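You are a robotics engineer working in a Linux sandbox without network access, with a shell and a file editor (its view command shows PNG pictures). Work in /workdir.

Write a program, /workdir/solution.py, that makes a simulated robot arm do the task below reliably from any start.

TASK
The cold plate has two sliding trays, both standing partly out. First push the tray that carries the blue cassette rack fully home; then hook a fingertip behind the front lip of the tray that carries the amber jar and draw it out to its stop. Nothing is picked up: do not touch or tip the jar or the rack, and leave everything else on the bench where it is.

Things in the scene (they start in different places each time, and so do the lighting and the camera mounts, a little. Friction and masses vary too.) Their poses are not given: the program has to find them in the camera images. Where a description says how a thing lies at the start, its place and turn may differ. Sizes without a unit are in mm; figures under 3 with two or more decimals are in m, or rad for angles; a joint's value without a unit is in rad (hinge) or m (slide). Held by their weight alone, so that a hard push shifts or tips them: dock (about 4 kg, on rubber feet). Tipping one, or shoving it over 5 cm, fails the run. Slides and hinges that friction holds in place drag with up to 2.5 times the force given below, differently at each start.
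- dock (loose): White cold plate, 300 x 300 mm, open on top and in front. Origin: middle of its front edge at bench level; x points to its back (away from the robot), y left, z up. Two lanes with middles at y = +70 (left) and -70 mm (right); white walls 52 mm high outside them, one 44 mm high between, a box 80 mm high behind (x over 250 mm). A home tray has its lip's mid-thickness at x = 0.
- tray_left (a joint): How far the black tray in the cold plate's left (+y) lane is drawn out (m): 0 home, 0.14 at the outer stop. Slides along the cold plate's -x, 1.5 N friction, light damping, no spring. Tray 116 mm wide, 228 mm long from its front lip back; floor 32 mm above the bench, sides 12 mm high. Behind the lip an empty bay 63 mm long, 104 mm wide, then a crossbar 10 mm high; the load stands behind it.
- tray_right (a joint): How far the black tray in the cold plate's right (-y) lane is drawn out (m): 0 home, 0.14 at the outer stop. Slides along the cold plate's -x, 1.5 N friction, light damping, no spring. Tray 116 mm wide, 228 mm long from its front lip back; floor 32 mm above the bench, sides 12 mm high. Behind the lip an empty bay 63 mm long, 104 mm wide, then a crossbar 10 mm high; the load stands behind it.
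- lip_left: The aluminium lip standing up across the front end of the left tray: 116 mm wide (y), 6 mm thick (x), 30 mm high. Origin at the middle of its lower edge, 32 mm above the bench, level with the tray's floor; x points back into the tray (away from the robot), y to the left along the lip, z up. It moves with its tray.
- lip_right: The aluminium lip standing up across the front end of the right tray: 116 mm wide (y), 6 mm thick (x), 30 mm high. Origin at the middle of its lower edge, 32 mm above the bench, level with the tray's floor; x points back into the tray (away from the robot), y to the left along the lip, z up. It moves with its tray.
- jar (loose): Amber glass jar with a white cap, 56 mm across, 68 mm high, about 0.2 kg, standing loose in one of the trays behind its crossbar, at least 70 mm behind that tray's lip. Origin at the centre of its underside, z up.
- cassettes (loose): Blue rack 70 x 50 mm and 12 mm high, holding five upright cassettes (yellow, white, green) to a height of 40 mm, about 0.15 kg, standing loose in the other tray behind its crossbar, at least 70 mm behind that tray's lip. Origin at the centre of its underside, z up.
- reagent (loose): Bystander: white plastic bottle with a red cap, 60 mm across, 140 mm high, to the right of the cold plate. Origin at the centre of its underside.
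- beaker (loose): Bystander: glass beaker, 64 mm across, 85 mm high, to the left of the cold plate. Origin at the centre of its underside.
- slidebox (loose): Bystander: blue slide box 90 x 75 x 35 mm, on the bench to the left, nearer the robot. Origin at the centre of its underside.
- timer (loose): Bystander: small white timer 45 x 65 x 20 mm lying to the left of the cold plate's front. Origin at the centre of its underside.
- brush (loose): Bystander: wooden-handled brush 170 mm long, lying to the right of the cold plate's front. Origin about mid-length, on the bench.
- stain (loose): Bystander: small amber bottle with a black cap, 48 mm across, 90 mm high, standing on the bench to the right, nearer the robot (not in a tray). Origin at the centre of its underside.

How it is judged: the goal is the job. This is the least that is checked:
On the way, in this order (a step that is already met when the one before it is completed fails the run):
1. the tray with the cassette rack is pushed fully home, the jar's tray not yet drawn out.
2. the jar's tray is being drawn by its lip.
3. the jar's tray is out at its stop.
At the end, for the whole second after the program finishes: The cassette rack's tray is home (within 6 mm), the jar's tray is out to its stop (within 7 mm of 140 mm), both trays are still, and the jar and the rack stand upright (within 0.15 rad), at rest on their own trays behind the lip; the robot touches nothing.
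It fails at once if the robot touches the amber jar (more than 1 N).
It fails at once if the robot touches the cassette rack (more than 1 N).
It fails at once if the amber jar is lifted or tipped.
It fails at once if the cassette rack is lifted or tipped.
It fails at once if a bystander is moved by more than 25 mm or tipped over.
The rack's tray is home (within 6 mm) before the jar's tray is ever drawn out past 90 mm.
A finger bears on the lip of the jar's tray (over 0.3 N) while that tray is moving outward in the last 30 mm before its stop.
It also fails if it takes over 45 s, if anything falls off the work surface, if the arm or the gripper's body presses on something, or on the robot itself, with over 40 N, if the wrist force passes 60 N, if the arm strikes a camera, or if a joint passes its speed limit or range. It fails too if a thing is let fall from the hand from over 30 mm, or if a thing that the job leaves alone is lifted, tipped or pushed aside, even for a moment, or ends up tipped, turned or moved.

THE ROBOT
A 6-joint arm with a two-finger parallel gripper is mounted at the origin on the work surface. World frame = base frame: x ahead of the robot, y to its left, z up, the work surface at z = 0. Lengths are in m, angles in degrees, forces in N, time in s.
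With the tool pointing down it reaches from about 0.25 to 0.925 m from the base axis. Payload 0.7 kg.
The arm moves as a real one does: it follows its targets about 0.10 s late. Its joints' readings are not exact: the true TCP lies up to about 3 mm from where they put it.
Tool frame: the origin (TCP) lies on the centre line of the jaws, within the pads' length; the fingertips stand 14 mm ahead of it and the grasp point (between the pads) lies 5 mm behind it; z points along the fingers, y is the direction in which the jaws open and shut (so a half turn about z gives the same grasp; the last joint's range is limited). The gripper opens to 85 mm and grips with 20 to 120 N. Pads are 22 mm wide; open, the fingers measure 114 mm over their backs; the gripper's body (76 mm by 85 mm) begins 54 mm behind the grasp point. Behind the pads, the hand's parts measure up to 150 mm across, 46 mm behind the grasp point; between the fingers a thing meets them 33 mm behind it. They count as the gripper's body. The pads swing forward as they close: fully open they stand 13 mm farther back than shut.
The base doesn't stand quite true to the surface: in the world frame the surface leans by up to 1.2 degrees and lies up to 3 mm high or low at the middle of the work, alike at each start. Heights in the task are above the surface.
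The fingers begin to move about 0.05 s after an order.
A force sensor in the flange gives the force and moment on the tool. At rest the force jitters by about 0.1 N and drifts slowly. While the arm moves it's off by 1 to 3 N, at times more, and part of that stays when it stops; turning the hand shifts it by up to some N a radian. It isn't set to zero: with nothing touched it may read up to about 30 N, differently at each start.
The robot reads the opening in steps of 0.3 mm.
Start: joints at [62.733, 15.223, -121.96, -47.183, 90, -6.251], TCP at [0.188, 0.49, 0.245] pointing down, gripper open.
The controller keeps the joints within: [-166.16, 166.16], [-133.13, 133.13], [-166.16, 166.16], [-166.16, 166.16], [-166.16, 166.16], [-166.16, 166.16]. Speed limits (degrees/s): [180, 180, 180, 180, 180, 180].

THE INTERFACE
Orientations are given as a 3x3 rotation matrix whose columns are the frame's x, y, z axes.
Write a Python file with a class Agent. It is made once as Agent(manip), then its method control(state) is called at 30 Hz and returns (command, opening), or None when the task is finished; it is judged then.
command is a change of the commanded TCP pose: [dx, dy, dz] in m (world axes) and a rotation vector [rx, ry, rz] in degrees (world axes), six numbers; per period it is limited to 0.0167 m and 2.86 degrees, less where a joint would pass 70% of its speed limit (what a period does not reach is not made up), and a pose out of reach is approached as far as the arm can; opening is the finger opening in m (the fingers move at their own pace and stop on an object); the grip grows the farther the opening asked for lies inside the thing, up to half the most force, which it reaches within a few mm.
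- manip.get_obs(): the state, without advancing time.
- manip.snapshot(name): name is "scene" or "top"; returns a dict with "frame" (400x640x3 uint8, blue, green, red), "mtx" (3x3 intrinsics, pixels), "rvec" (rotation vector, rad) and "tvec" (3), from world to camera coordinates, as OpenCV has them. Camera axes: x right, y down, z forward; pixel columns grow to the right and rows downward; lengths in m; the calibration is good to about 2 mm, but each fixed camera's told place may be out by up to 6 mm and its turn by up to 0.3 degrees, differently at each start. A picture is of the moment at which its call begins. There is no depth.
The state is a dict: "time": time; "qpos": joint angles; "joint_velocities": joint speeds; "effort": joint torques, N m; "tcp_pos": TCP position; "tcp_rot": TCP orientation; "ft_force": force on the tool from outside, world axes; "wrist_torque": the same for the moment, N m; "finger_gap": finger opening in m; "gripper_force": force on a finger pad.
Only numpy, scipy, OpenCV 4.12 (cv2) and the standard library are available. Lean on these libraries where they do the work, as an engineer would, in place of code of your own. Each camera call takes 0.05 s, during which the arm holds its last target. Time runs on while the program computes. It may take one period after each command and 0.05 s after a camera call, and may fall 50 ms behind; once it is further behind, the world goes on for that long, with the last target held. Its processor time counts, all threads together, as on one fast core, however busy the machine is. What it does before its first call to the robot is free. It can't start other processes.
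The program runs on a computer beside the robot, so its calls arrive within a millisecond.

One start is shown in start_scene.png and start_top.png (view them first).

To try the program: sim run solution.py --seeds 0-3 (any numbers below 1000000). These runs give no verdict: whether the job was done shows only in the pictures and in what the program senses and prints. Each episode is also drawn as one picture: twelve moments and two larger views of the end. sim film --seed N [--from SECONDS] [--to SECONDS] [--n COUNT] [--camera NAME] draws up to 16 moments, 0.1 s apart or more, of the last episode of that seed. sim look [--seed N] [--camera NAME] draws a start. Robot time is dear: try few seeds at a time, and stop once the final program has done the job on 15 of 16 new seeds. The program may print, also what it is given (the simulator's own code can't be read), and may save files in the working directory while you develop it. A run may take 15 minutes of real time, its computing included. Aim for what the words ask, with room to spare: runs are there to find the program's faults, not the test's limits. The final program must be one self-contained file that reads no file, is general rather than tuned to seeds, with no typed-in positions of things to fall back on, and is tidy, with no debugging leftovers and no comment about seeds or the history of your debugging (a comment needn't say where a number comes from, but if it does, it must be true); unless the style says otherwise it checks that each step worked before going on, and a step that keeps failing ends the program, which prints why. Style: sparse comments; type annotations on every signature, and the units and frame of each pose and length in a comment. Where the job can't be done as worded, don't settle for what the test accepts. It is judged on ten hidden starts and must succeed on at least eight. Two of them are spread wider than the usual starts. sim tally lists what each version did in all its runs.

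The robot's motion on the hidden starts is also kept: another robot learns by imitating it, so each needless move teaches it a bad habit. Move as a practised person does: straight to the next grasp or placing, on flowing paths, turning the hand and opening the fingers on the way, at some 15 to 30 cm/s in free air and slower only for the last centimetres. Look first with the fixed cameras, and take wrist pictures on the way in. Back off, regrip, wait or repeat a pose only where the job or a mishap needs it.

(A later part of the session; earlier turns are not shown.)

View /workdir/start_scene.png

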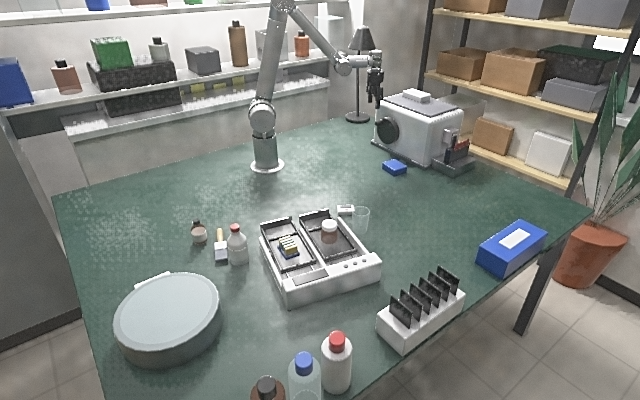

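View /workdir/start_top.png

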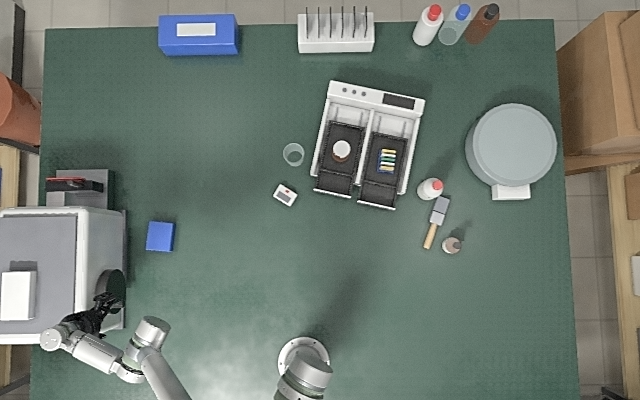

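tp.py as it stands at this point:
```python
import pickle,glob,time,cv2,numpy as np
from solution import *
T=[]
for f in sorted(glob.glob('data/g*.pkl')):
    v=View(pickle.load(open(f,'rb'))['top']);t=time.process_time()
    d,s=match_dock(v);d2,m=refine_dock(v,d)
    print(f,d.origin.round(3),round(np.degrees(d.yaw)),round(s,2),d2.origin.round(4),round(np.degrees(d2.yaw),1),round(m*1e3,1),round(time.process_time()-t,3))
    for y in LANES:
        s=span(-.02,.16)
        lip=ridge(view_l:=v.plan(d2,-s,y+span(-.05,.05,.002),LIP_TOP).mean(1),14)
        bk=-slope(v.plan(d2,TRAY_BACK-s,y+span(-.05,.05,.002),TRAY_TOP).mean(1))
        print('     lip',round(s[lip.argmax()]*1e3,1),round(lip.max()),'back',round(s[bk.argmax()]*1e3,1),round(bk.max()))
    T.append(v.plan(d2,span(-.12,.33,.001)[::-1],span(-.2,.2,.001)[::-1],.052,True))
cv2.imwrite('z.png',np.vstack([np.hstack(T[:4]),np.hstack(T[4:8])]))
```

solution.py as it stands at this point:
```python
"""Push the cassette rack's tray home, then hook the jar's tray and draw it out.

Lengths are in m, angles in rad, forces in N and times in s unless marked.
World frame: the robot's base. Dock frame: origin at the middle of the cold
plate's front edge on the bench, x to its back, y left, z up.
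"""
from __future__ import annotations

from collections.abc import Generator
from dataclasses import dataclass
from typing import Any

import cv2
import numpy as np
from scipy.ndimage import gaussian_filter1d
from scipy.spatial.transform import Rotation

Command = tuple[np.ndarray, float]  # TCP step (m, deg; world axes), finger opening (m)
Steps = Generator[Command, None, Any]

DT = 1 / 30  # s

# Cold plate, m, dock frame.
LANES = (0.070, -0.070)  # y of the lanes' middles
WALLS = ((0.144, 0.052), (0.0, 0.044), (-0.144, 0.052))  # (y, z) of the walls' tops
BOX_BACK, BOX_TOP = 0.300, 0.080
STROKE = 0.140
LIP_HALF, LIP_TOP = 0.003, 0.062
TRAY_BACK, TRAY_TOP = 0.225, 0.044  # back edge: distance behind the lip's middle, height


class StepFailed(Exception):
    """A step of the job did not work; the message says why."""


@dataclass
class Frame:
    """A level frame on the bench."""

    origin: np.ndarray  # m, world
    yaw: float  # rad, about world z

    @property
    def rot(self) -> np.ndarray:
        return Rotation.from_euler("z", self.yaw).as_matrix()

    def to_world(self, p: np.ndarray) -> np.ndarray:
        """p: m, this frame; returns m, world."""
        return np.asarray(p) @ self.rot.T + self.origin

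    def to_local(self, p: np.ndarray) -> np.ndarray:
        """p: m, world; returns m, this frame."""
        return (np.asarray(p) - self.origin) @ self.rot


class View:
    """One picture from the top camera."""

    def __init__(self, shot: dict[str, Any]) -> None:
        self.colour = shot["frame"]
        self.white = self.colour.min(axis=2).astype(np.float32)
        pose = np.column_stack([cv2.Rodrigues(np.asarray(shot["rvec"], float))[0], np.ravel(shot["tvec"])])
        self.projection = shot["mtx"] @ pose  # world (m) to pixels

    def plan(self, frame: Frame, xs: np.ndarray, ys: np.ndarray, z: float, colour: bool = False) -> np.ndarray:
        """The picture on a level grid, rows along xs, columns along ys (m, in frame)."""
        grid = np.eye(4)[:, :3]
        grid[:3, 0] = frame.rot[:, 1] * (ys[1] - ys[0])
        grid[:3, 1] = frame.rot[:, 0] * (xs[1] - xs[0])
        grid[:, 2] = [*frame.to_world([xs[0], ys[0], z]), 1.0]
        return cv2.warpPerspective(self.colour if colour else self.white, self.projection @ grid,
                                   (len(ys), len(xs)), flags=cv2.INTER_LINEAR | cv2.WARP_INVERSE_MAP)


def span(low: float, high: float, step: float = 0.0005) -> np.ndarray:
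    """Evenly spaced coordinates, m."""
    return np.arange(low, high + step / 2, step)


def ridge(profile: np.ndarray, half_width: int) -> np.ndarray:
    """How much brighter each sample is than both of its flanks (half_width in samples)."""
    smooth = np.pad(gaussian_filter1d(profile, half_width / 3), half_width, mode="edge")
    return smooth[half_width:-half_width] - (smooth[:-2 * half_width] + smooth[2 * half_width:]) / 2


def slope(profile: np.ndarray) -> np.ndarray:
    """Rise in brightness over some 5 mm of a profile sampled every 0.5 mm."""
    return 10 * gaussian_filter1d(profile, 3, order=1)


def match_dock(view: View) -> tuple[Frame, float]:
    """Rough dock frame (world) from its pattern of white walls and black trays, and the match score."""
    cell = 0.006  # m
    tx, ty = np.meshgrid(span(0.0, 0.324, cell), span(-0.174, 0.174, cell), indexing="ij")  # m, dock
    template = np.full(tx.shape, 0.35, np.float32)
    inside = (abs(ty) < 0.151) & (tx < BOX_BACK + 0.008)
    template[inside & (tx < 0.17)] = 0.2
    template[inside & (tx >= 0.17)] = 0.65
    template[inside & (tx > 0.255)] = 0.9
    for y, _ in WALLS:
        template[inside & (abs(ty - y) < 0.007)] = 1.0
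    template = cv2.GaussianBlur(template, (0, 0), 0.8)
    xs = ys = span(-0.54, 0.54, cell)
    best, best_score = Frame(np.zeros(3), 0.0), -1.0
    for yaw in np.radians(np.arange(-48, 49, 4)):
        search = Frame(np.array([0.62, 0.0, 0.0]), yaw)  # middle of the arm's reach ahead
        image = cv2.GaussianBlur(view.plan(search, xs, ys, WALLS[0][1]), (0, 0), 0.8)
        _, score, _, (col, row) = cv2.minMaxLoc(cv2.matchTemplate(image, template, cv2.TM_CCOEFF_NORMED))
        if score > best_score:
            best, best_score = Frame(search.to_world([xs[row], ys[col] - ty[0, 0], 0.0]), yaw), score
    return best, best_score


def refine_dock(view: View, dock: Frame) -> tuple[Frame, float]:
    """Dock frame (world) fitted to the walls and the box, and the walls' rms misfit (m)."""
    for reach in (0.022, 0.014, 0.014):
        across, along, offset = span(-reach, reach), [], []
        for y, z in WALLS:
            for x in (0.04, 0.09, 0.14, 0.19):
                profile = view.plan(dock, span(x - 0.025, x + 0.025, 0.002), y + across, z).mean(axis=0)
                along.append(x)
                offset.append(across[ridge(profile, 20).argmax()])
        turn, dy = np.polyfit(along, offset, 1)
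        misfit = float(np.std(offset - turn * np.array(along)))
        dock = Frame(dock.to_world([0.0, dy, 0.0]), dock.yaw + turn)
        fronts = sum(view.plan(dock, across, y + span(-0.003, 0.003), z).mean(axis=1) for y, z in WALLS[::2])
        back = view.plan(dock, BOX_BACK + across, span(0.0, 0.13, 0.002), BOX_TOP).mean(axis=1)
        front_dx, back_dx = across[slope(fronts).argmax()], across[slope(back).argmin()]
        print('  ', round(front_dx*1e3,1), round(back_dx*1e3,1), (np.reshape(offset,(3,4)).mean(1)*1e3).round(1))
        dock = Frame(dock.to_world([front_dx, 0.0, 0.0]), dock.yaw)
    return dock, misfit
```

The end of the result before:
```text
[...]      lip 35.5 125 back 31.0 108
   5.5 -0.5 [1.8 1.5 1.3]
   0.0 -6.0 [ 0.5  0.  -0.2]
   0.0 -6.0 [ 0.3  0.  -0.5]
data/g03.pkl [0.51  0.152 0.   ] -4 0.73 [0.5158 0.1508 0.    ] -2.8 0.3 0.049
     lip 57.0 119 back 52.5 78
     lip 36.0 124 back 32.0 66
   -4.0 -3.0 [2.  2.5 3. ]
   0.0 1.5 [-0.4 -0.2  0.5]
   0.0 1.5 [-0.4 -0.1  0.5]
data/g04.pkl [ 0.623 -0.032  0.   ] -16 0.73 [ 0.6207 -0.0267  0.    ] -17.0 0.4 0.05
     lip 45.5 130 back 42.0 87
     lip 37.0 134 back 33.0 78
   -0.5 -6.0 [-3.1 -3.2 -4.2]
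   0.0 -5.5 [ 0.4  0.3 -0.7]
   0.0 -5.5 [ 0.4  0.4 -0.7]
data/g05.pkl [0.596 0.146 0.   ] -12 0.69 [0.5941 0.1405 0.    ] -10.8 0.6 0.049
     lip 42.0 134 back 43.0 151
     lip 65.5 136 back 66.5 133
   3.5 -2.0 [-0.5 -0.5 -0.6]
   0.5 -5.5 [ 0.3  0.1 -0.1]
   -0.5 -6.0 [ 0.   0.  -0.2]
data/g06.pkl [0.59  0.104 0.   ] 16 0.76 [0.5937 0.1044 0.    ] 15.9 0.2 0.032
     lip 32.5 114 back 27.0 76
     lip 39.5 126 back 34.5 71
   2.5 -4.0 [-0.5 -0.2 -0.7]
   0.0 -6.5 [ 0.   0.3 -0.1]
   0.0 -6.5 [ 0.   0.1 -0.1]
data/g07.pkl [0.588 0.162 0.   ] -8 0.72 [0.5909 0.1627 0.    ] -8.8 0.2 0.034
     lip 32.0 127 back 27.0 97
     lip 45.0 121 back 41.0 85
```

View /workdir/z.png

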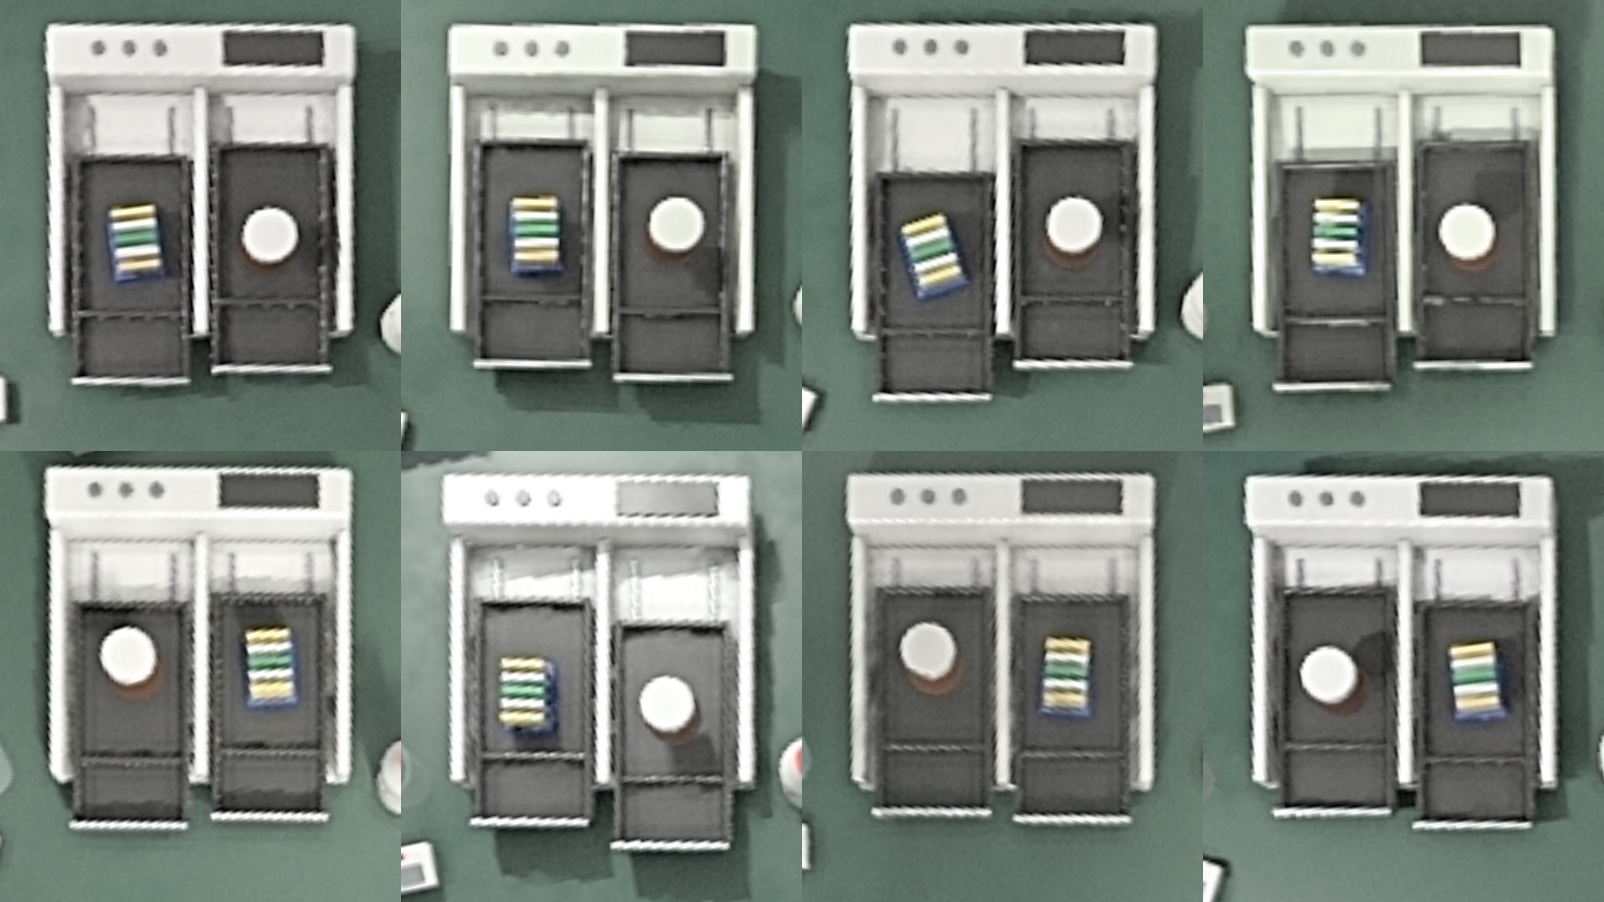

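```bash
cd /workdir; python3 - <<'E'
s=open('solution.py').read()
a=s.index("        fronts = sum(")
s=s[:a]+'''        fronts = sum(view.plan(dock, WALL_FRONT + across, y + span(-0.003, 0.003), z).mean(axis=1)
                     for y, z in WALLS[::2]) / 2
        back = view.plan(dock, BOX_BACK + across, span(0.0, 0.13, 0.002), BOX_TOP).mean(axis=1)
        dx = across[(slope(fronts) / 2 - slope(back)).argmax()]
        dock = Frame(dock.to_world([dx, 0.0, 0.0]), dock.yaw)
    return dock, misfit


def tray_travel(view: View, dock: Frame, lane: float, use_lip: bool) -> float:
    """How far the tray in a lane (y, m, dock frame) is out, m; by its back edge alone if the hand hides the lip."""
    out, ys = span(-0.012, STROKE + 0.02), lane + span(-0.05, 0.05, 0.002)
    score = -slope(np.median(view.plan(dock, TRAY_BACK - out, ys, TRAY_TOP), axis=1))
    if use_lip:
        score += ridge(np.median(view.plan(dock, -out, ys, LIP_TOP), axis=1), 14)
    return float(out[score.argmax()])


def rack_evidence(view: View, dock: Frame, lane: float, out: float) -> float:
    """Area (m^2) of blue, green and yellow on the tray in a lane (y, m, dock frame) that is out by `out` m."""
    cell = 0.002  # m
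    patch = view.plan(dock, span(0.07, 0.21, cell) - out, lane + span(-0.05, 0.05, cell), 0.06, colour=True)
    hue = cv2.cvtColor(patch, cv2.COLOR_BGR2HSV)[..., 0]
    return float(((np.ptp(patch, axis=2) > 40) & (hue > 19) & (hue < 130)).sum()) * cell**2


@dataclass
class Waypoint:
    pos: tuple[float, float, float]  # TCP, m, dock frame
    speed: float  # m/s, limit on the way to it
    blend: float = 0.0  # m, how far before and after it the corner is rounded


def plan_path(start: np.ndarray, waypoints: list[Waypoint]) -> np.ndarray:
    """TCP positions (m, dock frame), one per period, from rest at start along the rounded path to rest."""
    corners = np.array([start] + [w.pos for w in waypoints])
    points, limits = [corners[0]], [0.0]
    for i, way in enumerate(waypoints, 1):
        before, corner, after = corners[i - 1], corners[i], corners[min(i + 1, len(waypoints))]
        ends = [corner + (p - corner) * min(way.blend / max(np.linalg.norm(p - corner), 1e-9), 0.5)
                for p in (before, after)]
        for a, b, c in ((points[-1], (points[-1] + ends[0]) / 2, ends[0]), (ends[0], corner, ends[1])):
            count = int((np.linalg.norm(b - a) + np.linalg.norm(c - b)) / 0.0005)
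            u = np.linspace(0, 1, count + 1)[1:, None]
            points.extend((1 - u) ** 2 * a + 2 * u * (1 - u) * b + u**2 * c)
            limits.extend([way.speed] * count)
    path = np.array(points)
    if len(path) < 3:
        return corners[-1:]
    steps = np.diff(path, axis=0)
    lengths = np.linalg.norm(steps, axis=1)
    curvature = np.linalg.norm(np.diff(steps / lengths[:, None], axis=0), axis=1) / lengths[1:]
    squared = np.square(limits)
    squared[1:-1] = np.minimum(squared[1:-1], ACCELERATION / (curvature + 1e-6))
    squared[-1] = 0.0
    gain = 2 * ACCELERATION * np.concatenate([[0.0], np.cumsum(lengths)])
    speed = np.sqrt(np.minimum(np.minimum.accumulate(squared - gain) + gain,
                               np.minimum.accumulate((squared + gain)[::-1])[::-1] - gain).clip(0))
    times = np.concatenate([[0.0], np.cumsum(2 * lengths / (speed[1:] + speed[:-1]))])
    ticks = np.arange(DT, times[-1] + DT, DT)
    return np.column_stack([np.interp(ticks, times, axis) for axis in path.T])


class Agent:
    def __init__(self, manip: Any) -> None:
        self.manip = manip
        self.state: dict[str, Any] = {}
        self.target = np.zeros(3)  # commanded TCP, m, world
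        self.attitude = Rotation.identity()  # commanded tool orientation, world
        self.dock = Frame(np.zeros(3), 0.0)
        self.job = self.run()

    def control(self, state: dict[str, Any]) -> Command | None:
        self.state = state
        try:
            return next(self.job, None)
        except StepFailed as why:
            print(f"Stopped: {why}")
            return None

    def run(self) -> Steps:
        self.target = np.array(self.state["tcp_pos"])
        self.attitude = Rotation.from_matrix(self.state["tcp_rot"])
        rack_lane, rack_out, jar_out = self.survey()
        home = yield from self.push_home(rack_lane, rack_out)
        yield from self.draw_out(-rack_lane, jar_out, home + REACH)
        print("Done: the rack's tray is home and the jar's tray is at its stop.")

    def look(self) -> View:
        return View(self.manip.snapshot("top"))

    def survey(self) -> tuple[float, float, float]:
        """Find the dock; return the rack's lane (y, m, dock frame) and how far its tray and the jar's are out (m)."""
        for _ in range(TRIES):
            view = self.look()
            dock, score = match_dock(view)
            dock, misfit = refine_dock(view, dock)
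            if score < 0.45 or misfit > 0.003:
                why = f"the cold plate was not found (match {score:.2f}, misfit {misfit * 1000:.1f} mm)"
                continue
            outs = [tray_travel(view, dock, lane, use_lip=True) for lane in LANES]
            areas = [rack_evidence(view, dock, lane, out) for lane, out in zip(LANES, outs)]
            rack = int(np.argmax(areas))
            if areas[rack] > max(3e-4, 2 * areas[1 - rack]):
                self.dock = dock
                return LANES[rack], outs[rack], outs[1 - rack]
            why = "the rack could not be told from the jar"
        raise StepFailed(why)

    def push_home(self, lane: float, out: float) -> Generator[Command, None, float]:
        """Push the tray in a lane (y) home from `out`; return the TCP's x at the stop (all m, dock frame)."""
        ready = -out - REACH - 0.032
        yield from self.move([Waypoint((ready - 0.02, lane, 0.16), FREE, 0.07),
                              Waypoint((ready, lane, LOW), FREE, 0.018),
                              Waypoint((-REACH - 0.014, lane, LOW), SLIDE),
                              Waypoint((-REACH + 0.02, lane, LOW), CREEP)], +1)
        x = self.dock.to_local(self.state["tcp_pos"])[0]
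        print('home', x, tray_travel(self.look(), self.dock, lane, False))
        return x

    def draw_out(self, lane: float, out: float, shift: float) -> Steps:
        x, y, _ = self.dock.to_local(self.target)
        bay, stop = shift - out + 0.027, shift - STROKE + REACH
        yield from self.move([Waypoint((x - 0.010, y, LOW + 0.004), FREE, 0.005),
                              Waypoint((x - 0.012, y, HIGH), FREE, 0.03),
                              Waypoint((bay, lane, HIGH), FREE, 0.03),
                              Waypoint((bay, lane, LOW), 0.15, 0.008),
                              Waypoint((bay - 0.02, lane, LOW), 0.07),
                              Waypoint((stop + 0.007, lane, LOW), SLIDE),
                              Waypoint((stop - 0.015, lane, LOW), CREEP)], -1)
        x = self.dock.to_local(self.state["tcp_pos"])[0]
        print('stop', x, stop)
        yield from self.move([Waypoint((x + 0.010, lane, LOW + 0.004), FREE, 0.005),
                              Waypoint((x + 0.012, lane, HIGH + 0.01), FREE)], 0)
        print('out', tray_travel(self.look(), self.dock, lane, False))

    def step_to(self, pos: np.ndarray, attitude: Rotation) -> Command:
        """One period's command towards a TCP pose (m, world), with the fingers shut."""
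        shift = pos - self.target
        shift *= min(1.0, 0.016 / max(np.linalg.norm(shift), 1e-9))
        turn = (attitude * self.attitude.inv()).as_rotvec()
        turn *= min(1.0, np.radians(2.7) / max(np.linalg.norm(turn), 1e-9))
        self.target = self.target + shift
        self.attitude = Rotation.from_rotvec(turn) * self.attitude
        return np.concatenate([shift, np.degrees(turn)]), 0.0

    def move(self, waypoints, sense) -> Steps:
        path = plan_path(self.dock.to_local(self.target), waypoints)
        goal = Rotation.from_matrix(self.dock.rot @ np.diag([1.0, -1.0, -1.0]))
        turn = (self.attitude * goal.inv()).as_rotvec()
        gone = np.cumsum(np.linalg.norm(np.diff(path, axis=0, prepend=path[:1]), axis=1))
        left = 1 - np.clip(gone / max(np.linalg.norm(waypoints[0].pos - path[0]), 1e-3), 0, 1)
        base = None
        for pos, share in zip(path, left):
            f = self.state['ft_force'] @ self.dock.rot
            if base is None and pos[2] < LOW + 0.002 and abs(pos[1]-waypoints[-1].pos[1])<0.003: base = f
            if base is not None and (base[0] - f[0]) * sense > 10:
                yield self.step_to(self.dock.to_world([self.dock.to_local(self.state['tcp_pos'])[0], *pos[1:]]), goal)
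                return
            yield self.step_to(self.dock.to_world(pos), Rotation.from_rotvec(turn * share) * goal)
'''
s=s.replace("BOX_BACK, BOX_TOP = 0.300, 0.080","WALL_FRONT, BOX_BACK, BOX_TOP = 0.003, 0.297, 0.080").replace("0.225, 0.044","0.229, 0.044")
s=s.replace('''

class StepFailed''','''
# Hand: shut, pointing down, jaws lined up with the lip.
REACH = LIP_HALF + 0.011  # m, from the TCP to the middle of a lip that the pads' edge touches
LOW = 0.046 + 0.014  # m, TCP height that puts the fingertips halfway up a lip
HIGH = LIP_TOP + 0.028 + 0.014  # m, TCP height for passing over a lip
FREE, SLIDE, CREEP = 0.28, 0.10, 0.018  # m/s
ACCELERATION = 0.8  # m/s^2
TRIES = 3


class StepFailed''')
open('solution.py','w').write(s)
E
cat > mkdev.sh <<'E'
cat solution.py - > dev.py <<'F'

import pickle, os
_A = Agent
class _M:
    def __init__(s, m): s.m=m; s.shots=[]
    def snapshot(s,n):
        r=s.m.snapshot(n); s.shots.append(r); return r
    def get_obs(s): return s.m.get_obs()
class Agent(_A):
    def __init__(s,m): super().__init__(_M(m)); s.log=[]
    def control(s,st):
        r=super().control(st)
        s.log.append((st,s.target.copy()))
        if r is None:
            n='%.3f_%.3f'%tuple(s.dock.origin[:2]); print('log',n)
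            pickle.dump(dict(log=s.log,shots=s.manip.shots,dock=(s.dock.origin,s.dock.yaw)),open(f'/workdir/logs/{n}.pkl','wb'))
        return r
F
E
cat > pl.py <<'E'
import pickle,sys,numpy as np
from solution import Frame
d=pickle.load(open(sys.argv[1],'rb'));D=Frame(*d['dock']);f0=d['log'][0][0]['ft_force']
np.set_printoptions(precision=1,suppress=True,floatmode='fixed')
for i,(s,t) in enumerate(d['log']):
    print(f"{s['time']:.2f}",D.to_local(t)*1e3,D.to_local(s['tcp_pos'])*1e3,(s['ft_force']-f0)@D.rot)
E
cat > tp.py <<'E'
import pickle,glob,time,cv2,numpy as np
from solution import *
for f in sorted(glob.glob('data/g*.pkl')):
    v=View(pickle.load(open(f,'rb'))['top'])
    d,s=match_dock(v);d,m=refine_dock(v,d)
    o=[tray_travel(v,d,y,True) for y in LANES]
    print(f,d.origin.round(4),round(np.degrees(d.yaw),1),round(s,2),round(m*1e3,1),np.round(o,4),[round(rack_evidence(v,d,y,q)*1e6) for y,q in zip(LANES,o)])
E
python3 tp.py; mkdir -p logs; sh mkdev.sh; sim run dev.py --seeds 0; python3 pl.py logs/*.pkl; ls pics
```

```text
data/g00.pkl [ 0.5231 -0.0499  0.    ] -6.5 0.74 0.3 [0.0495 0.0375] [740, 0]
data/g01.pkl [ 0.5725 -0.0871  0.    ] 3.2 0.74 0.4 [0.032  0.0455] [1160, 0]
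data/g02.pkl [ 0.5856 -0.0029  0.    ] 8.2 0.71 0.3 [0.065  0.0325] [908, 0]
data/g03.pkl [0.5128 0.151  0.    ] -2.8 0.72 0.4 [0.0535 0.033 ] [564, 0]
data/g04.pkl [ 0.6245 -0.0278  0.    ] -17.0 0.73 0.4 [0.05  0.041] [0, 1020]
data/g05.pkl [0.5917 0.1411 0.    ] -10.9 0.68 0.6 [0.04  0.063] [608, 0]
data/g06.pkl [0.5913 0.1037 0.    ] 15.9 0.76 0.2 [0.029  0.0365] [0, 728]
data/g07.pkl [0.5879 0.1633 0.    ] -8.8 0.72 0.2 [0.0285 0.042 ] [0, 1036]
seed 0: ran (9.05 s)
  peaks (forces smoothed over 0.04 s; joint_speed as a share of its limit): {'wrist_N': 21.73, 'joint_speed': 0.26}
  printed:
    home -0.020964762373048347 0.002000000000000012
    stop -0.13324602856564474 -0.13296476237304838
    out 0.14300000000000013
    Done: the rack's tray is home and the jar's tray is at its stop.
    log 0.586_-0.003
seed 0 drawn, picture: /workdir/pics/film_9_0.png
1 run
0.00 [-322.4  544.1  244.7] [-322.6  544.6  244.8] [0.0 0.0 0.0]
0.08 [-322.0  542.9  244.5] [-322.6  544.6  244.8] [-0.1 -0.2  0.1]
0.12 [-321.1  540.9  244.1] [-322.6  544.6  244.8] [ 0.2 -0.0 -0.2]
0.15 [-320.0  538.1  243.6] [-322.6  544.6  244.8] [ 0.0  0.1 -0.1]
0.18 [-318.5  534.4  243.0] [-322.6  544.5  244.8] [-0.3  1.3  0.5]
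0.22 [-316.7  529.9  242.2] [-322.2  543.6  244.7] [-0.8  1.5 -0.1]
0.25 [-314.6  524.7  241.2] [-321.5  541.7  244.3] [-0.1  1.3 -0.1]
0.28 [-312.1  518.6  240.1] [-320.4  538.8  243.7] [-0.3 -0.4 -0.2]
0.32 [-309.3  511.6  238.9] [-318.9  534.8  243.0] [-0.5  1.5  1.2]
0.35 [-306.2  503.9  237.5] [-317.0  530.0  242.1] [0.0 3.3 1.4]
0.38 [-302.8  495.5  236.0] [-314.7  524.4  241.1] [-1.6  1.5  1.4]
0.42 [-299.4  486.9  234.5] [-312.1  518.1  240.0] [-1.5  1.0 -0.1]
0.45 [-295.9  478.4  233.0] [-309.2  511.0  238.8] [0.5 0.9 1.2]
0.48 [-292.5  469.9  231.4] [-306.0  503.3  237.5] [0.7 0.2 0.5]
0.52 [-289.0  461.3  229.9] [-302.6  495.1  236.1] [ 0.5  0.8 -1.1]
0.55 [-285.6  452.8  228.4] [-299.2  486.7  234.6] [ 0.5  1.0 -2.0]
0.58 [-282.1  444.3  226.9] [-295.7  478.1  233.2] [-2.1  0.6 -1.2]
0.62 [-278.7  435.7  225.3] [-292.2  469.6  231.7] [-0.5  0.9 -0.9]
0.65 [-275.2  427.2  223.8] [-288.7  461.0  230.2] [0.6 1.8 0.1]
0.68 [-271.8  418.6  222.3] [-285.2  452.4  228.7] [-1.2  1.0  0.3]
0.72 [-268.3  410.1  220.8] [-281.7  443.9  227.2] [-0.3 -1.0 -0.4]
0.75 [-264.9  401.6  219.2] [-278.2  435.3  225.7] [-1.4 -1.3  1.1]
0.78 [-261.4  393.0  217.7] [-274.8  426.8  224.2] [-0.5  0.1  0.4]
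0.82 [-258.0  384.5  216.2] [-271.3  418.2  222.7] [-0.9 -0.1  0.9]
0.85 [-254.5  376.0  214.7] [-267.8  409.7  221.2] [ 1.8 -2.2  0.2]
0.88 [-251.1  367.4  213.1] [-264.4  401.2  219.6] [ 0.2 -1.5 -1.0]
0.92 [-247.6  358.9  211.6] [-260.9  392.6  218.1] [ 1.2 -1.4 -2.0]
0.95 [-244.2  350.3  210.1] [-257.5  384.1  216.6] [ 0.8 -1.8 -1.2]
0.98 [-240.7  341.8  208.6] [-254.0  375.6  215.1] [ 0.7 -1.6 -1.6]
1.02 [-237.3  333.3  207.0] [-250.5  367.0  213.6] [ 3.5 -0.8 -0.3]
1.05 [-233.9  324.7  205.5] [-247.1  358.5  212.1] [ 2.2 -0.7  0.2]
1.08 [-230.4  316.2  204.0] [-243.6  350.0  210.6] [2.1 0.6 0.6]
1.12 [-227.0  307.6  202.5] [-240.2  341.4  209.1] [ 1.3 -0.0 -0.2]
1.15 [-223.5  299.1  200.9] [-236.7  332.9  207.8] [ 3.2 -1.3 -0.3]
1.18 [-220.1  290.6  199.4] [-233.2  324.4  206.7] [ 2.9 -1.9 -0.2]
1.22 [-216.6  282.0  197.9] [-229.7  315.9  205.8] [ 4.2 -1.1 -1.6]
1.25 [-213.2  273.5  196.4] [-226.1  307.4  205.0] [ 2.1 -1.5  0.3]
1.28 [-209.7  265.0  194.8] [-222.6  298.9  204.0] [ 1.1 -1.1  0.5]
1.32 [-206.3  256.4  193.3] [-219.0  290.4  202.8] [ 0.9 -1.3 -0.9]
1.35 [-202.8  247.9  191.8] [-215.6  281.9  201.4] [ 2.2 -0.4 -2.2]
1.38 [-199.4  239.3  190.3] [-212.1  273.3  200.0] [4.2 0.2 0.2]
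1.42 [-195.9  230.8  188.7] [-208.6  264.8  198.5] [ 2.2 -1.8 -1.6]
1.45 [-192.5  222.3  187.2] [-205.2  256.2  196.9] [ 2.6 -3.7 -0.3]
1.48 [-189.0  213.7  185.7] [-201.7  247.7  195.4] [ 3.8 -1.7  0.7]
1.52 [-185.6  205.2  184.2] [-198.2  239.1  193.9] [ 4.1 -1.0 -0.3]
1.55 [-182.1  196.7  182.6] [-194.8  230.6  192.4] [ 3.2 -1.2  0.3]
1.58 [-178.7  188.1  181.1] [-191.3  222.0  190.8] [ 3.5 -1.3  0.5]
1.62 [-175.2  179.6  179.6] [-187.8  213.5  189.3] [ 3.2 -1.4  1.0]
1.65 [-171.8  171.0  178.1] [-184.4  205.0  187.8] [ 4.2 -1.5  1.2]
1.68 [-168.3  162.5  176.5] [-181.1  196.4  186.2] [ 3.1 -3.0 -0.3]
1.72 [-164.9  154.0  175.0] [-178.0  187.8  184.4] [ 4.9 -1.1 -0.3]
1.75 [-161.5  145.4  173.5] [-175.3  179.2  182.5] [ 3.7 -1.7 -0.6]
1.78 [-158.0  136.9  172.0] [-172.9  170.6  180.3] [ 1.3 -2.0 -0.5]
1.82 [-154.5  128.4  170.3] [-170.4  162.0  178.3] [ 3.1 -2.7 -1.6]
1.85 [-151.0  120.0  168.2] [-167.4  153.6  176.5] [ 4.6 -4.0 -1.0]
1.88 [-147.5  111.8  165.6] [-164.0  145.1  175.0] [ 4.3 -4.0 -0.7]
1.92 [-143.9  103.8  162.3] [-160.5  136.6  173.4] [ 5.2 -3.9  0.7]
1.95 [-140.4   96.5  158.4] [-156.9  128.2  171.8] [ 5.9 -4.1 -0.7]
1.98 [-137.3   90.3  154.1] [-153.2  120.0  169.8] [ 3.8 -4.7  0.4]
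2.02 [-134.4   85.0  149.4] [-149.4  111.9  167.3] [ 4.1 -4.6  0.7]
2.05 [-131.8   80.6  144.3] [-145.8  104.3  164.2] [ 6.1 -4.8  0.8]
2.08 [-129.3   77.0  138.8] [-142.4   97.3  160.5] [ 3.9 -5.0  0.4]
2.12 [-127.1   74.1  132.9] [-139.2   91.1  156.3] [ 3.2 -5.4  1.7]
2.15 [-125.0   72.0  126.5] [-136.3   85.8  151.6] [ 3.5 -4.1 -0.2]
2.18 [-123.1   70.6  119.6] [-133.7   81.4  146.5] [ 3.1 -4.8 -0.0]
2.22 [-121.4   70.0  112.0] [-131.2   77.7  141.0] [ 2.6 -6.2  0.7]
2.25 [-119.7   70.0  103.7] [-128.9   74.9  135.1] [ 4.6 -5.5  1.6]
2.28 [-118.1   70.0   95.4] [-126.7   72.8  128.8] [ 5.6 -4.0  1.1]
2.32 [-116.6   70.0   88.0] [-124.7   71.5  121.9] [ 3.8 -3.9  2.4]
2.35 [-115.3   70.0   81.5] [-122.8   70.8  114.4] [ 4.4 -5.3 -0.1]
2.38 [-114.1   70.0   75.8] [-121.1   70.5  106.5] [ 3.5 -5.2 -0.7]
2.42 [-112.5   70.0   71.2] [-119.8   70.2   98.5] [ 4.8 -4.5 -0.1]
2.45 [-110.3   70.0   67.5] [-118.6   70.1   90.9] [ 4.1 -3.7 -0.9]
2.48 [-107.6   70.0   64.6] [-117.6   69.9   84.1] [ 3.4 -5.1 -1.2]
2.52 [-104.4   70.0   62.4] [-116.5   69.7   78.1] [ 3.0 -5.0 -1.0]
2.55 [-100.4   70.0   60.9] [-114.9   69.4   73.2] [ 3.6 -4.8 -0.9]
2.58 [-96.0  70.0  60.1] [-112.9   69.1   69.2] [ 3.5 -4.6 -0.5]
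2.62 [-92.3  70.0  60.0] [-110.2   68.7   66.2] [ 3.2 -4.7 -0.9]
2.65 [-89.0  70.0  60.0] [-106.3   68.1   64.3] [ 3.6 -5.1 -0.9]
2.68 [-85.6  70.0  60.0] [-101.6   67.7   63.4] [ 3.8 -5.0 -1.3]
2.72 [-82.3  70.0  60.0] [-97.3  67.4  62.9] [ 4.7 -3.3 -1.7]
2.75 [-79.0  70.0  60.0] [-93.4  67.3  62.6] [ 4.7 -4.1 -1.3]
2.78 [-75.6  70.0  60.0] [-89.8  67.2  62.7] [ 5.2 -4.8 -1.7]
2.82 [-72.3  70.0  60.0] [-86.2  67.1  62.9] [ 4.2 -4.7 -0.0]
2.85 [-69.0  70.0  60.0] [-82.9  67.2  62.8] [-3.5 -7.7  0.9]
2.88 [-65.6  70.0  60.0] [-79.8  67.4  62.7] [-2.5 -7.7  4.9]
2.92 [-62.3  70.0  60.0] [-76.3  67.6  62.5] [ 0.0 -7.1  3.1]
2.95 [-59.0  70.0  60.0] [-72.8  67.8  62.4] [-0.2 -7.3  4.0]
2.98 [-55.6  70.0  60.0] [-69.3  67.9  62.3] [-0.8 -8.0  3.4]
3.02 [-52.3  70.0  60.0] [-65.8  68.1  62.2] [-1.5 -8.7  4.1]
3.05 [-49.0  70.0  60.0] [-62.5  68.2  62.1] [-0.5 -7.9  3.9]
3.08 [-45.6  70.0  60.0] [-59.1  68.3  62.1] [ 0.1 -6.1  3.9]
3.12 [-42.3  70.0  60.0] [-55.8  68.3  62.0] [-0.3 -6.9  2.9]
3.15 [-39.0  70.0  60.0] [-52.4  68.3  62.0] [-0.4 -6.8  3.0]
3.18 [-35.6  70.0  60.0] [-49.1  68.3  62.1] [-1.0 -7.4  3.4]
3.22 [-32.4  70.0  60.0] [-45.7  68.3  62.1] [-1.1 -7.6  4.6]
3.25 [-29.8  70.0  60.0] [-42.3  68.3  62.1] [-0.8 -7.2  4.7]
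3.28 [-28.2  70.0  60.0] [-38.9  68.4  62.2] [-0.3 -6.9  3.6]
3.32 [-27.3  70.0  60.0] [-35.7  68.4  62.1] [ 0.1 -8.2  3.6]
3.35 [-26.7  70.0  60.0] [-32.7  68.5  62.1] [-0.3 -7.9  3.4]
3.38 [-26.1  70.0  60.0] [-30.2  68.6  62.0] [ 0.7 -6.9  2.3]
3.42 [-25.5  70.0  60.0] [-28.5  68.8  61.8] [ 0.0 -6.7  2.8]
3.45 [-24.9  70.0  60.0] [-27.4  69.0  61.6] [ 0.3 -6.5  3.1]
3.48 [-24.3  70.0  60.0] [-26.6  69.2  61.3] [ 0.3 -5.9  2.7]
3.52 [-23.7  70.0  60.0] [-26.1  69.4  61.1] [ 0.3 -6.1  2.3]
3.55 [-23.1  70.0  60.0] [-25.5  69.5  60.9] [ 0.2 -6.8  2.2]
3.58 [-22.5  70.0  60.0] [-25.0  69.6  60.8] [ 0.1 -6.8  2.4]
3.62 [-21.9  70.0  60.0] [-24.4  69.7  60.7] [-0.1 -7.2  1.7]
3.65 [-21.3  70.0  60.0] [-23.8  69.8  60.7] [-0.0 -7.0  1.9]
3.68 [-20.7  70.0  60.0] [-23.1  69.9  60.6] [ 0.3 -6.9  2.3]
3.72 [-20.1  70.0  60.0] [-22.5  69.9  60.6] [ 0.1 -7.0  1.9]
3.75 [-19.5  70.0  60.0] [-21.9  70.0  60.6] [ 0.2 -6.8  1.6]
3.78 [-18.9  70.0  60.0] [-21.2  70.0  60.5] [ 0.2 -7.5  2.5]
3.82 [-21.0  70.0  60.0] [-21.0  70.0  60.4] [-10.1  -7.9  13.8]
3.85 [-21.5  70.0  60.2] [-21.0  70.0  60.3] [-14.1  -8.3  17.3]
3.93 [-22.7  70.0  60.7] [-21.0  70.0  60.3] [-12.0  -7.7  14.2]
3.97 [-24.7  70.0  61.5] [-21.0  70.0  60.3] [-11.9  -7.8  14.5]
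4.00 [-27.4  70.0  62.6] [-21.0  70.0  60.3] [-12.0  -7.6  14.5]
4.03 [-29.4  70.0  64.2] [-21.2  70.1  60.2] [ 1.7 -5.9  1.7]
4.07 [-30.7  70.0  66.3] [-21.7  70.3  60.1] [ 5.0 -5.1  0.8]
4.10 [-31.3  70.0  69.1] [-23.3  70.5  60.2] [ 5.0 -5.5 -0.4]
4.13 [-31.4  70.0  72.7] [-25.6  70.8  60.7] [ 4.3 -6.8 -0.8]
4.17 [-31.7  70.0  77.2] [-27.7  71.1  62.1] [ 3.3 -5.6 -1.6]
4.20 [-31.9  70.0  82.4] [-28.9  71.3  64.7] [ 4.5 -5.5 -0.0]
4.23 [-32.1  69.8  87.1] [-29.7  71.4  67.9] [ 3.9 -6.0 -0.6]
4.27 [-32.2  68.9  91.1] [-30.4  71.5  71.9] [ 4.1 -5.6 -0.9]
4.30 [-32.1  67.2  94.4] [-30.7  71.5  76.6] [ 4.4 -5.2 -0.6]
4.33 [-31.9  64.8  97.2] [-30.8  71.5  81.7] [ 3.5 -4.7 -0.3]
4.37 [-31.5  61.6  99.6] [-30.9  71.5  86.5] [ 3.3 -4.2 -0.5]
4.40 [-31.0  57.3 101.6] [-31.2  71.2  90.6] [ 3.4 -3.6  0.2]
4.43 [-30.3  52.0 103.0] [-31.7  70.2  94.0] [ 3.8 -3.3  0.3]
4.47 [-29.4  45.6 103.8] [-32.3  68.0  96.6] [ 3.9 -2.7 -0.8]
4.50 [-28.4  38.3 104.0] [-32.5  64.7  98.8] [ 3.8 -3.6 -0.7]
4.53 [-27.2  30.2 104.0] [-32.0  60.0 100.8] [ 4.6 -2.4 -0.8]
4.57 [-25.8  21.2 104.0] [-31.0  54.2 102.3] [ 4.8 -3.4 -0.5]
4.60 [-24.5  11.9 104.0] [-29.7  47.4 103.3] [ 5.0 -3.2  0.3]
4.63 [-23.1   2.7 104.0] [-28.5  39.8 104.0] [ 5.0 -3.6 -1.0]
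4.67 [-21.8  -6.5 104.0] [-27.2  31.4 104.8] [ 4.0 -5.5 -1.4]
4.70 [-20.4 -15.8 104.0] [-25.7  22.5 105.9] [ 3.3 -5.7  0.7]
4.73 [-19.1 -25.0 104.0] [-24.0  13.2 106.8] [ 5.0 -5.4  1.3]
4.77 [-17.8 -33.6 104.0] [-22.5   3.8 107.3] [ 2.2 -6.2  0.7]
4.80 [-16.7 -41.3 104.0] [-21.1  -5.5 107.6] [ 3.6 -5.2 -0.8]
4.83 [-15.7 -48.1 103.6] [-19.7 -14.8 107.7] [ 4.3 -5.0 -0.8]
4.87 [-14.8 -54.0 102.4] [-18.4 -23.8 107.7] [ 4.6 -5.8  0.3]
4.90 [-14.1 -58.8 100.7] [-17.2 -32.3 107.7] [ 4.8 -6.3  0.6]
4.93 [-13.6 -62.6  98.5] [-16.1 -40.0 107.5] [ 5.4 -4.1  0.6]
4.97 [-13.1 -65.5  95.8] [-15.0 -46.9 107.0] [ 4.7 -5.6  1.1]
5.00 [-12.8 -67.7  92.6] [-14.0 -52.8 106.0] [ 5.0 -6.3  0.6]
5.03 [-12.6 -69.1  88.8] [-13.4 -57.6 104.1] [ 5.1 -6.0  0.4]
5.07 [-12.5 -69.9  84.3] [-13.3 -61.4 101.2] [ 4.3 -6.2 -1.1]
5.10 [-12.5 -70.0  79.2] [-13.2 -64.3  97.8] [ 2.8 -4.8 -0.8]
5.13 [-12.5 -70.0  74.2] [-12.9 -66.5  94.1] [ 2.7 -5.6 -0.9]
5.17 [-12.5 -70.0  69.8] [-12.6 -68.0  89.8] [ 3.2 -7.1 -0.4]
5.20 [-12.6 -70.0  66.2] [-12.4 -68.8  85.0] [ 4.0 -6.3 -0.9]
5.23 [-13.3 -70.0  63.6] [-12.3 -69.1  80.0] [ 4.5 -6.1 -0.3]
5.27 [-14.7 -70.0  61.8] [-12.2 -69.2  75.1] [ 4.9 -6.3 -0.2]
5.30 [-16.8 -70.0  60.6] [-12.1 -69.3  70.8] [ 5.0 -5.2 -1.4]
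5.33 [-19.6 -70.0  60.0] [-11.9 -69.4  67.4] [ 4.5 -4.6 -1.2]
5.37 [-22.0 -70.0  60.0] [-12.0 -69.6  64.9] [ 4.9 -4.8  0.0]
5.40 [-24.4 -70.0  60.0] [-13.3 -69.7  63.0] [ 4.6 -4.3 -1.5]
5.43 [-26.7 -70.0  60.0] [-15.5 -69.7  61.7] [ 4.7 -5.1 -0.7]
5.47 [-29.0 -70.0  60.0] [-18.2 -69.6  60.9] [ 4.0 -4.6  0.6]
5.50 [-31.4 -70.0  60.0] [-21.1 -69.5  59.9] [ 3.6 -5.3 -0.1]
5.53 [-33.8 -70.0  60.0] [-23.5 -69.5  59.2] [ 9.3 -5.5  4.4]
5.57 [-37.0 -70.0  60.0] [-25.4 -69.5  59.2] [ 8.2 -4.1  3.3]
5.60 [-40.4 -70.0  60.0] [-27.7 -69.5  59.2] [ 8.5 -3.3  3.0]
5.63 [-43.7 -70.0  60.0] [-30.3 -69.5  59.2] [ 8.4 -4.0  1.1]
5.67 [-47.0 -70.0  60.0] [-33.4 -69.5  59.1] [10.5 -5.5  0.6]
5.70 [-50.4 -70.0  60.0] [-36.8 -69.5  59.1] [ 9.2 -6.1 -0.9]
5.73 [-53.7 -70.0  60.0] [-40.4 -69.5  59.1] [ 9.8 -6.8 -0.7]
5.77 [-57.0 -70.0  60.0] [-44.0 -69.5  59.1] [ 9.3 -7.0 -3.1]
5.80 [-60.4 -70.0  60.0] [-47.6 -69.5  59.1] [ 9.2 -6.6 -4.0]
5.83 [-63.7 -70.0  60.0] [-51.2 -69.5  59.1] [ 9.3 -6.7 -4.7]
5.87 [-67.0 -70.0  60.0] [-54.6 -69.4  59.2] [ 9.0 -6.6 -3.9]
5.90 [-70.4 -70.0  60.0] [-58.0 -69.4  59.3] [ 8.3 -6.8 -3.2]
5.93 [-73.7 -70.0  60.0] [-61.3 -69.4  59.5] [ 9.9 -4.8 -3.4]
5.97 [-77.0 -70.0  60.0] [-64.6 -69.4  59.7] [ 9.8 -5.0 -2.7]
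6.00 [-80.4 -70.0  60.0] [-67.9 -69.4  59.8] [10.1 -4.1 -3.6]
6.03 [-83.7 -70.0  60.0] [-71.1 -69.4  59.9] [ 9.2 -4.7 -3.9]
6.07 [-87.0 -70.0  60.0] [-74.4 -69.4  60.1] [ 9.1 -3.8 -3.7]
6.10 [-90.4 -70.0  60.0] [-77.7 -69.4  60.2] [ 9.2 -3.8 -3.7]
6.13 [-93.7 -70.0  60.0] [-81.0 -69.5  60.2] [ 8.0 -4.8 -4.1]
6.17 [-97.0 -70.0  60.0] [-84.3 -69.5  60.3] [ 8.4 -4.8 -3.4]
6.20 [-100.4  -70.0   60.0] [-87.7 -69.5  60.3] [ 8.8 -4.6 -3.7]
6.23 [-103.7  -70.0   60.0] [-91.0 -69.5  60.4] [ 7.8 -4.8 -3.9]
6.27 [-107.0  -70.0   60.0] [-94.3 -69.5  60.4] [ 7.6 -4.7 -4.2]
6.30 [-110.4  -70.0   60.0] [-97.6 -69.6  60.4] [ 7.7 -4.9 -3.9]
6.33 [-113.7  -70.0   60.0] [-100.9  -69.6   60.5] [ 8.1 -4.7 -3.4]
6.37 [-117.0  -70.0   60.0] [-104.3  -69.6   60.5] [ 8.4 -4.6 -4.3]
6.40 [-120.4  -70.0   60.0] [-107.6  -69.6   60.5] [ 8.5 -4.1 -4.7]
6.43 [-123.3  -70.0   60.0] [-110.9  -69.6   60.5] [ 8.3 -4.1 -4.6]
6.47 [-125.3  -70.0   60.0] [-114.3  -69.7   60.5] [ 7.8 -4.4 -4.0]
6.50 [-126.4  -70.0   60.0] [-117.6  -69.7   60.5] [ 7.2 -4.3 -4.4]
6.53 [-127.0  -70.0   60.0] [-120.7  -69.7   60.5] [ 6.9 -4.9 -3.5]
6.57 [-127.6  -70.0   60.0] [-123.3  -69.7   60.4] [ 6.3 -4.7 -3.3]
6.60 [-128.2  -70.0   60.0] [-125.2  -69.7   60.4] [ 6.8 -4.4 -2.7]
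6.63 [-128.8  -70.0   60.0] [-126.5  -69.7   60.4] [ 7.1 -3.4 -2.8]
6.67 [-129.4  -70.0   60.0] [-127.3  -69.7   60.4] [ 8.1 -3.4 -3.3]
6.70 [-130.0  -70.0   60.0] [-127.9  -69.7   60.4] [ 8.4 -3.3 -3.0]
6.73 [-130.6  -70.0   60.0] [-128.4  -69.7   60.4] [ 7.9 -3.7 -3.2]
6.77 [-131.2  -70.0   60.0] [-128.9  -69.8   60.5] [ 7.6 -3.9 -3.7]
6.80 [-131.8  -70.0   60.0] [-129.4  -69.8   60.5] [ 7.4 -3.8 -3.6]
6.83 [-132.4  -70.0   60.0] [-130.0  -69.8   60.5] [ 7.7 -4.1 -3.7]
6.87 [-133.0  -70.0   60.0] [-130.5  -69.8   60.5] [ 7.7 -3.7 -3.4]
6.90 [-133.6  -70.0   60.0] [-131.1  -69.8   60.5] [ 7.4 -4.2 -2.5]
6.93 [-134.2  -70.0   60.0] [-131.7  -69.8   60.5] [ 7.9 -4.0 -3.0]
6.97 [-134.8  -70.0   60.0] [-132.3  -69.8   60.5] [ 7.4 -4.3 -3.4]
7.00 [-135.4  -70.0   60.0] [-132.9  -69.8   60.5] [ 7.6 -3.9 -3.6]
7.03 [-133.2  -70.0   60.0] [-133.2  -69.8   60.6] [ 15.7  -3.7 -10.7]
7.07 [-132.7  -70.0   60.2] [-133.2  -69.8   60.7] [ 16.0  -2.8 -11.6]
7.10 [-131.5  -70.0   60.7] [-133.3  -69.8   60.8] [13.0 -2.8 -8.5]
7.13 [-129.5  -70.0   61.5] [-133.3  -69.9   60.8] [12.5 -3.0 -8.1]
7.17 [-126.8  -70.0   62.7] [-133.4  -69.8   60.8] [13.9 -3.2 -8.9]
7.20 [-124.8  -70.0   64.2] [-133.3  -69.9   60.8] [12.4 -2.6 -8.2]
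7.23 [-123.6  -70.0   66.3] [-133.2  -70.1   60.9] [ 4.8 -3.0 -1.0]
7.27 [-123.0  -70.0   69.1] [-132.6  -70.7   61.3] [ 3.3 -4.1 -0.9]
7.30 [-122.9  -70.0   72.7] [-131.1  -71.1   62.4] [ 3.8 -5.3 -1.2]
7.33 [-122.7  -70.0   77.2] [-129.2  -71.5   64.2] [ 4.5 -5.3 -1.1]
7.37 [-122.5  -70.0   82.6] [-127.7  -71.8   66.6] [ 5.0 -4.7 -0.5]
7.40 [-122.3  -70.0   88.9] [-126.8  -71.8   69.5] [ 4.3 -4.6  0.1]
7.43 [-122.0  -70.0   95.1] [-126.5  -71.8   73.1] [ 4.3 -4.3 -1.0]
7.47 [-121.8  -70.0  100.5] [-126.3  -71.7   77.5] [ 3.9 -3.9 -1.2]
7.50 [-121.6  -70.0  104.9] [-126.2  -71.7   82.7] [ 4.0 -4.4 -0.6]
7.53 [-121.5  -70.0  108.5] [-125.8  -71.7   88.5] [ 4.5 -4.0 -0.9]
7.57 [-121.4  -70.0  111.2] [-125.3  -71.9   94.5] [ 4.6 -4.4 -1.1]
7.60 [-121.3  -70.0  113.0] [-124.7  -72.0  100.1] [ 4.4 -4.6 -0.5]
7.63 [-121.3  -70.0  113.8] [-124.2  -72.2  105.1] [ 3.7 -4.6  0.0]
7.67 [-121.2  -70.0  114.0] [-123.9  -72.3  109.0] [ 3.5 -4.3 -0.5]
7.70 [-121.2  -70.0  114.0] [-123.6  -72.3  112.0] [ 4.1 -4.4 -0.2]
film_9_0.png
```

View /workdir/pics/film_9_0.png

```bash
cd /workdir; cat > vs.py <<'E'
import pickle,sys,cv2,numpy as np
from solution import *
T=[]
for f in sys.argv[1:]:
    d=pickle.load(open(f,'rb'));D=Frame(*d['dock'])
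    T.append(np.vstack([View(s).plan(D,span(-.2,.33,.0015)[::-1],span(-.2,.2,.0015)[::-1],.044,True) for s in (d['shots'][0],d['shots'][1],d['shots'][-1])]))
cv2.imwrite('z.png',np.hstack(T))
E
python3 vs.py logs/*.pkl; sim film --seed 0 --from 2.6 --to 7.2 --n 8 --camera side
```

View /workdir/z.png

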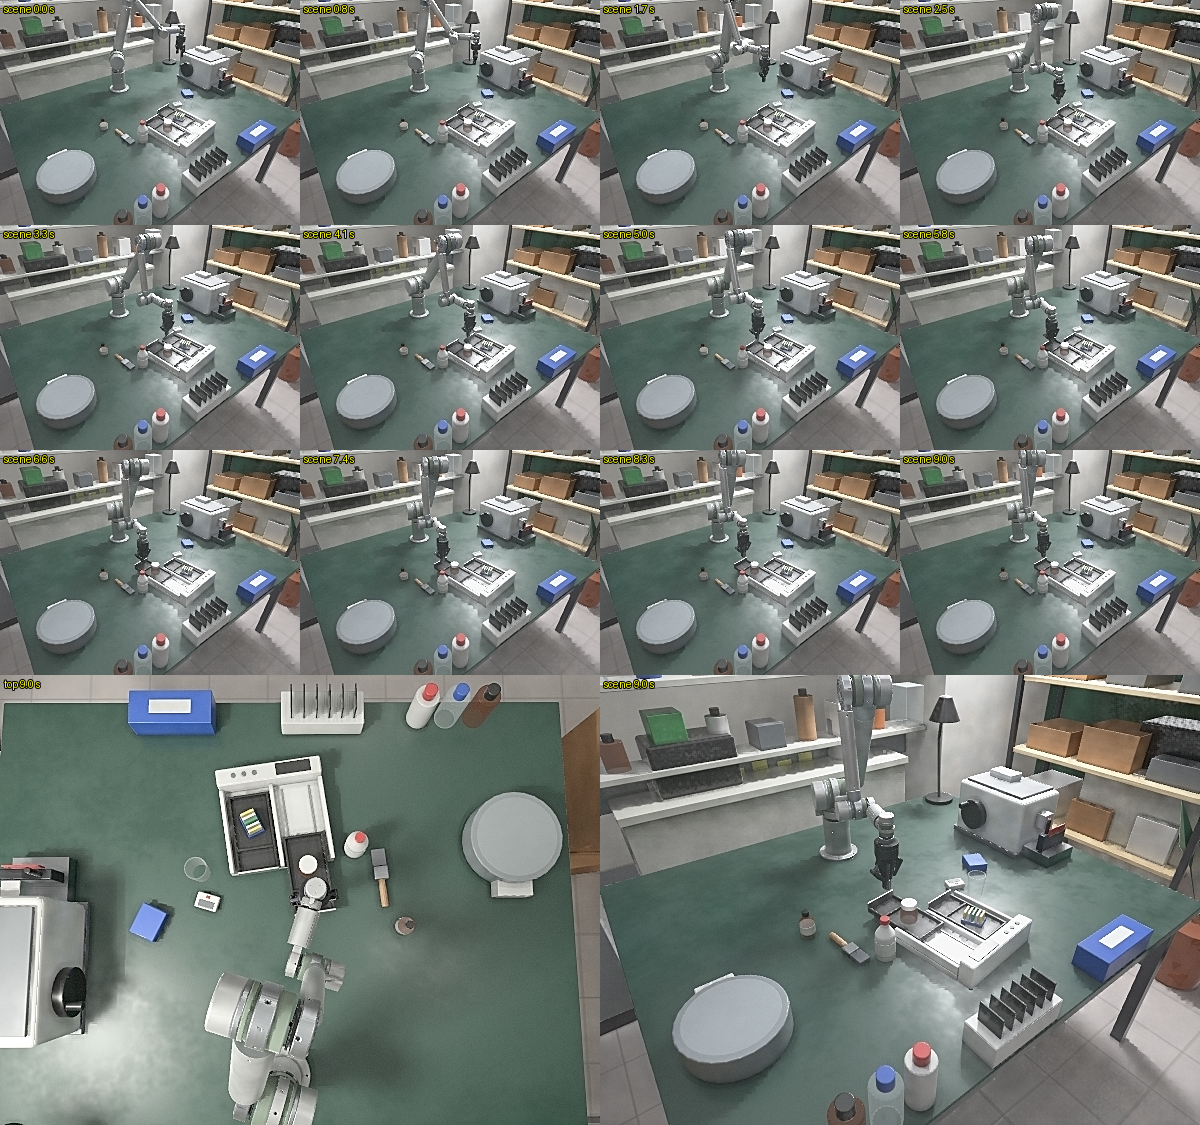

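```text
refused: cameras: scene, top
```

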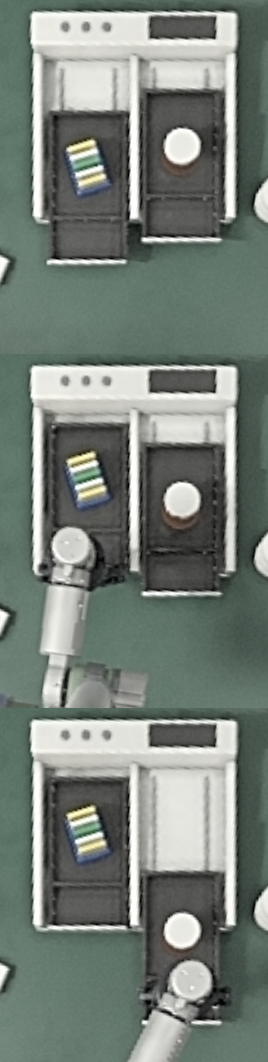

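```bash
cd /workdir; sim look --seed 100 --camera top; for i in $(seq 101 159); do sim look --seed $i --camera top >/dev/null; done; ls pics | head -5; ls pics | wc -l; python3 -c "
import cv2,glob;print(cv2.imread(sorted(glob.glob('pics/look*'))[0]).shape)"; sim tally
```

```text
picture: /workdir/pics/look_1.png
film_9_0.png
look_1.png
look_10.png
look_11.png
look_12.png
61
(400, 640, 3)
version 1, grab.py: 8 runs, on seeds 0-7; peak wrist force 0 N, highest fall 0 mm, largest shift of a thing to be left alone 0 mm
version 2, dev.py: 1 runs, on seeds 0; peak wrist force 22 N, highest fall 0 mm, largest shift of a thing to be left alone 0 mm
The program as it stands hasn't run.
```

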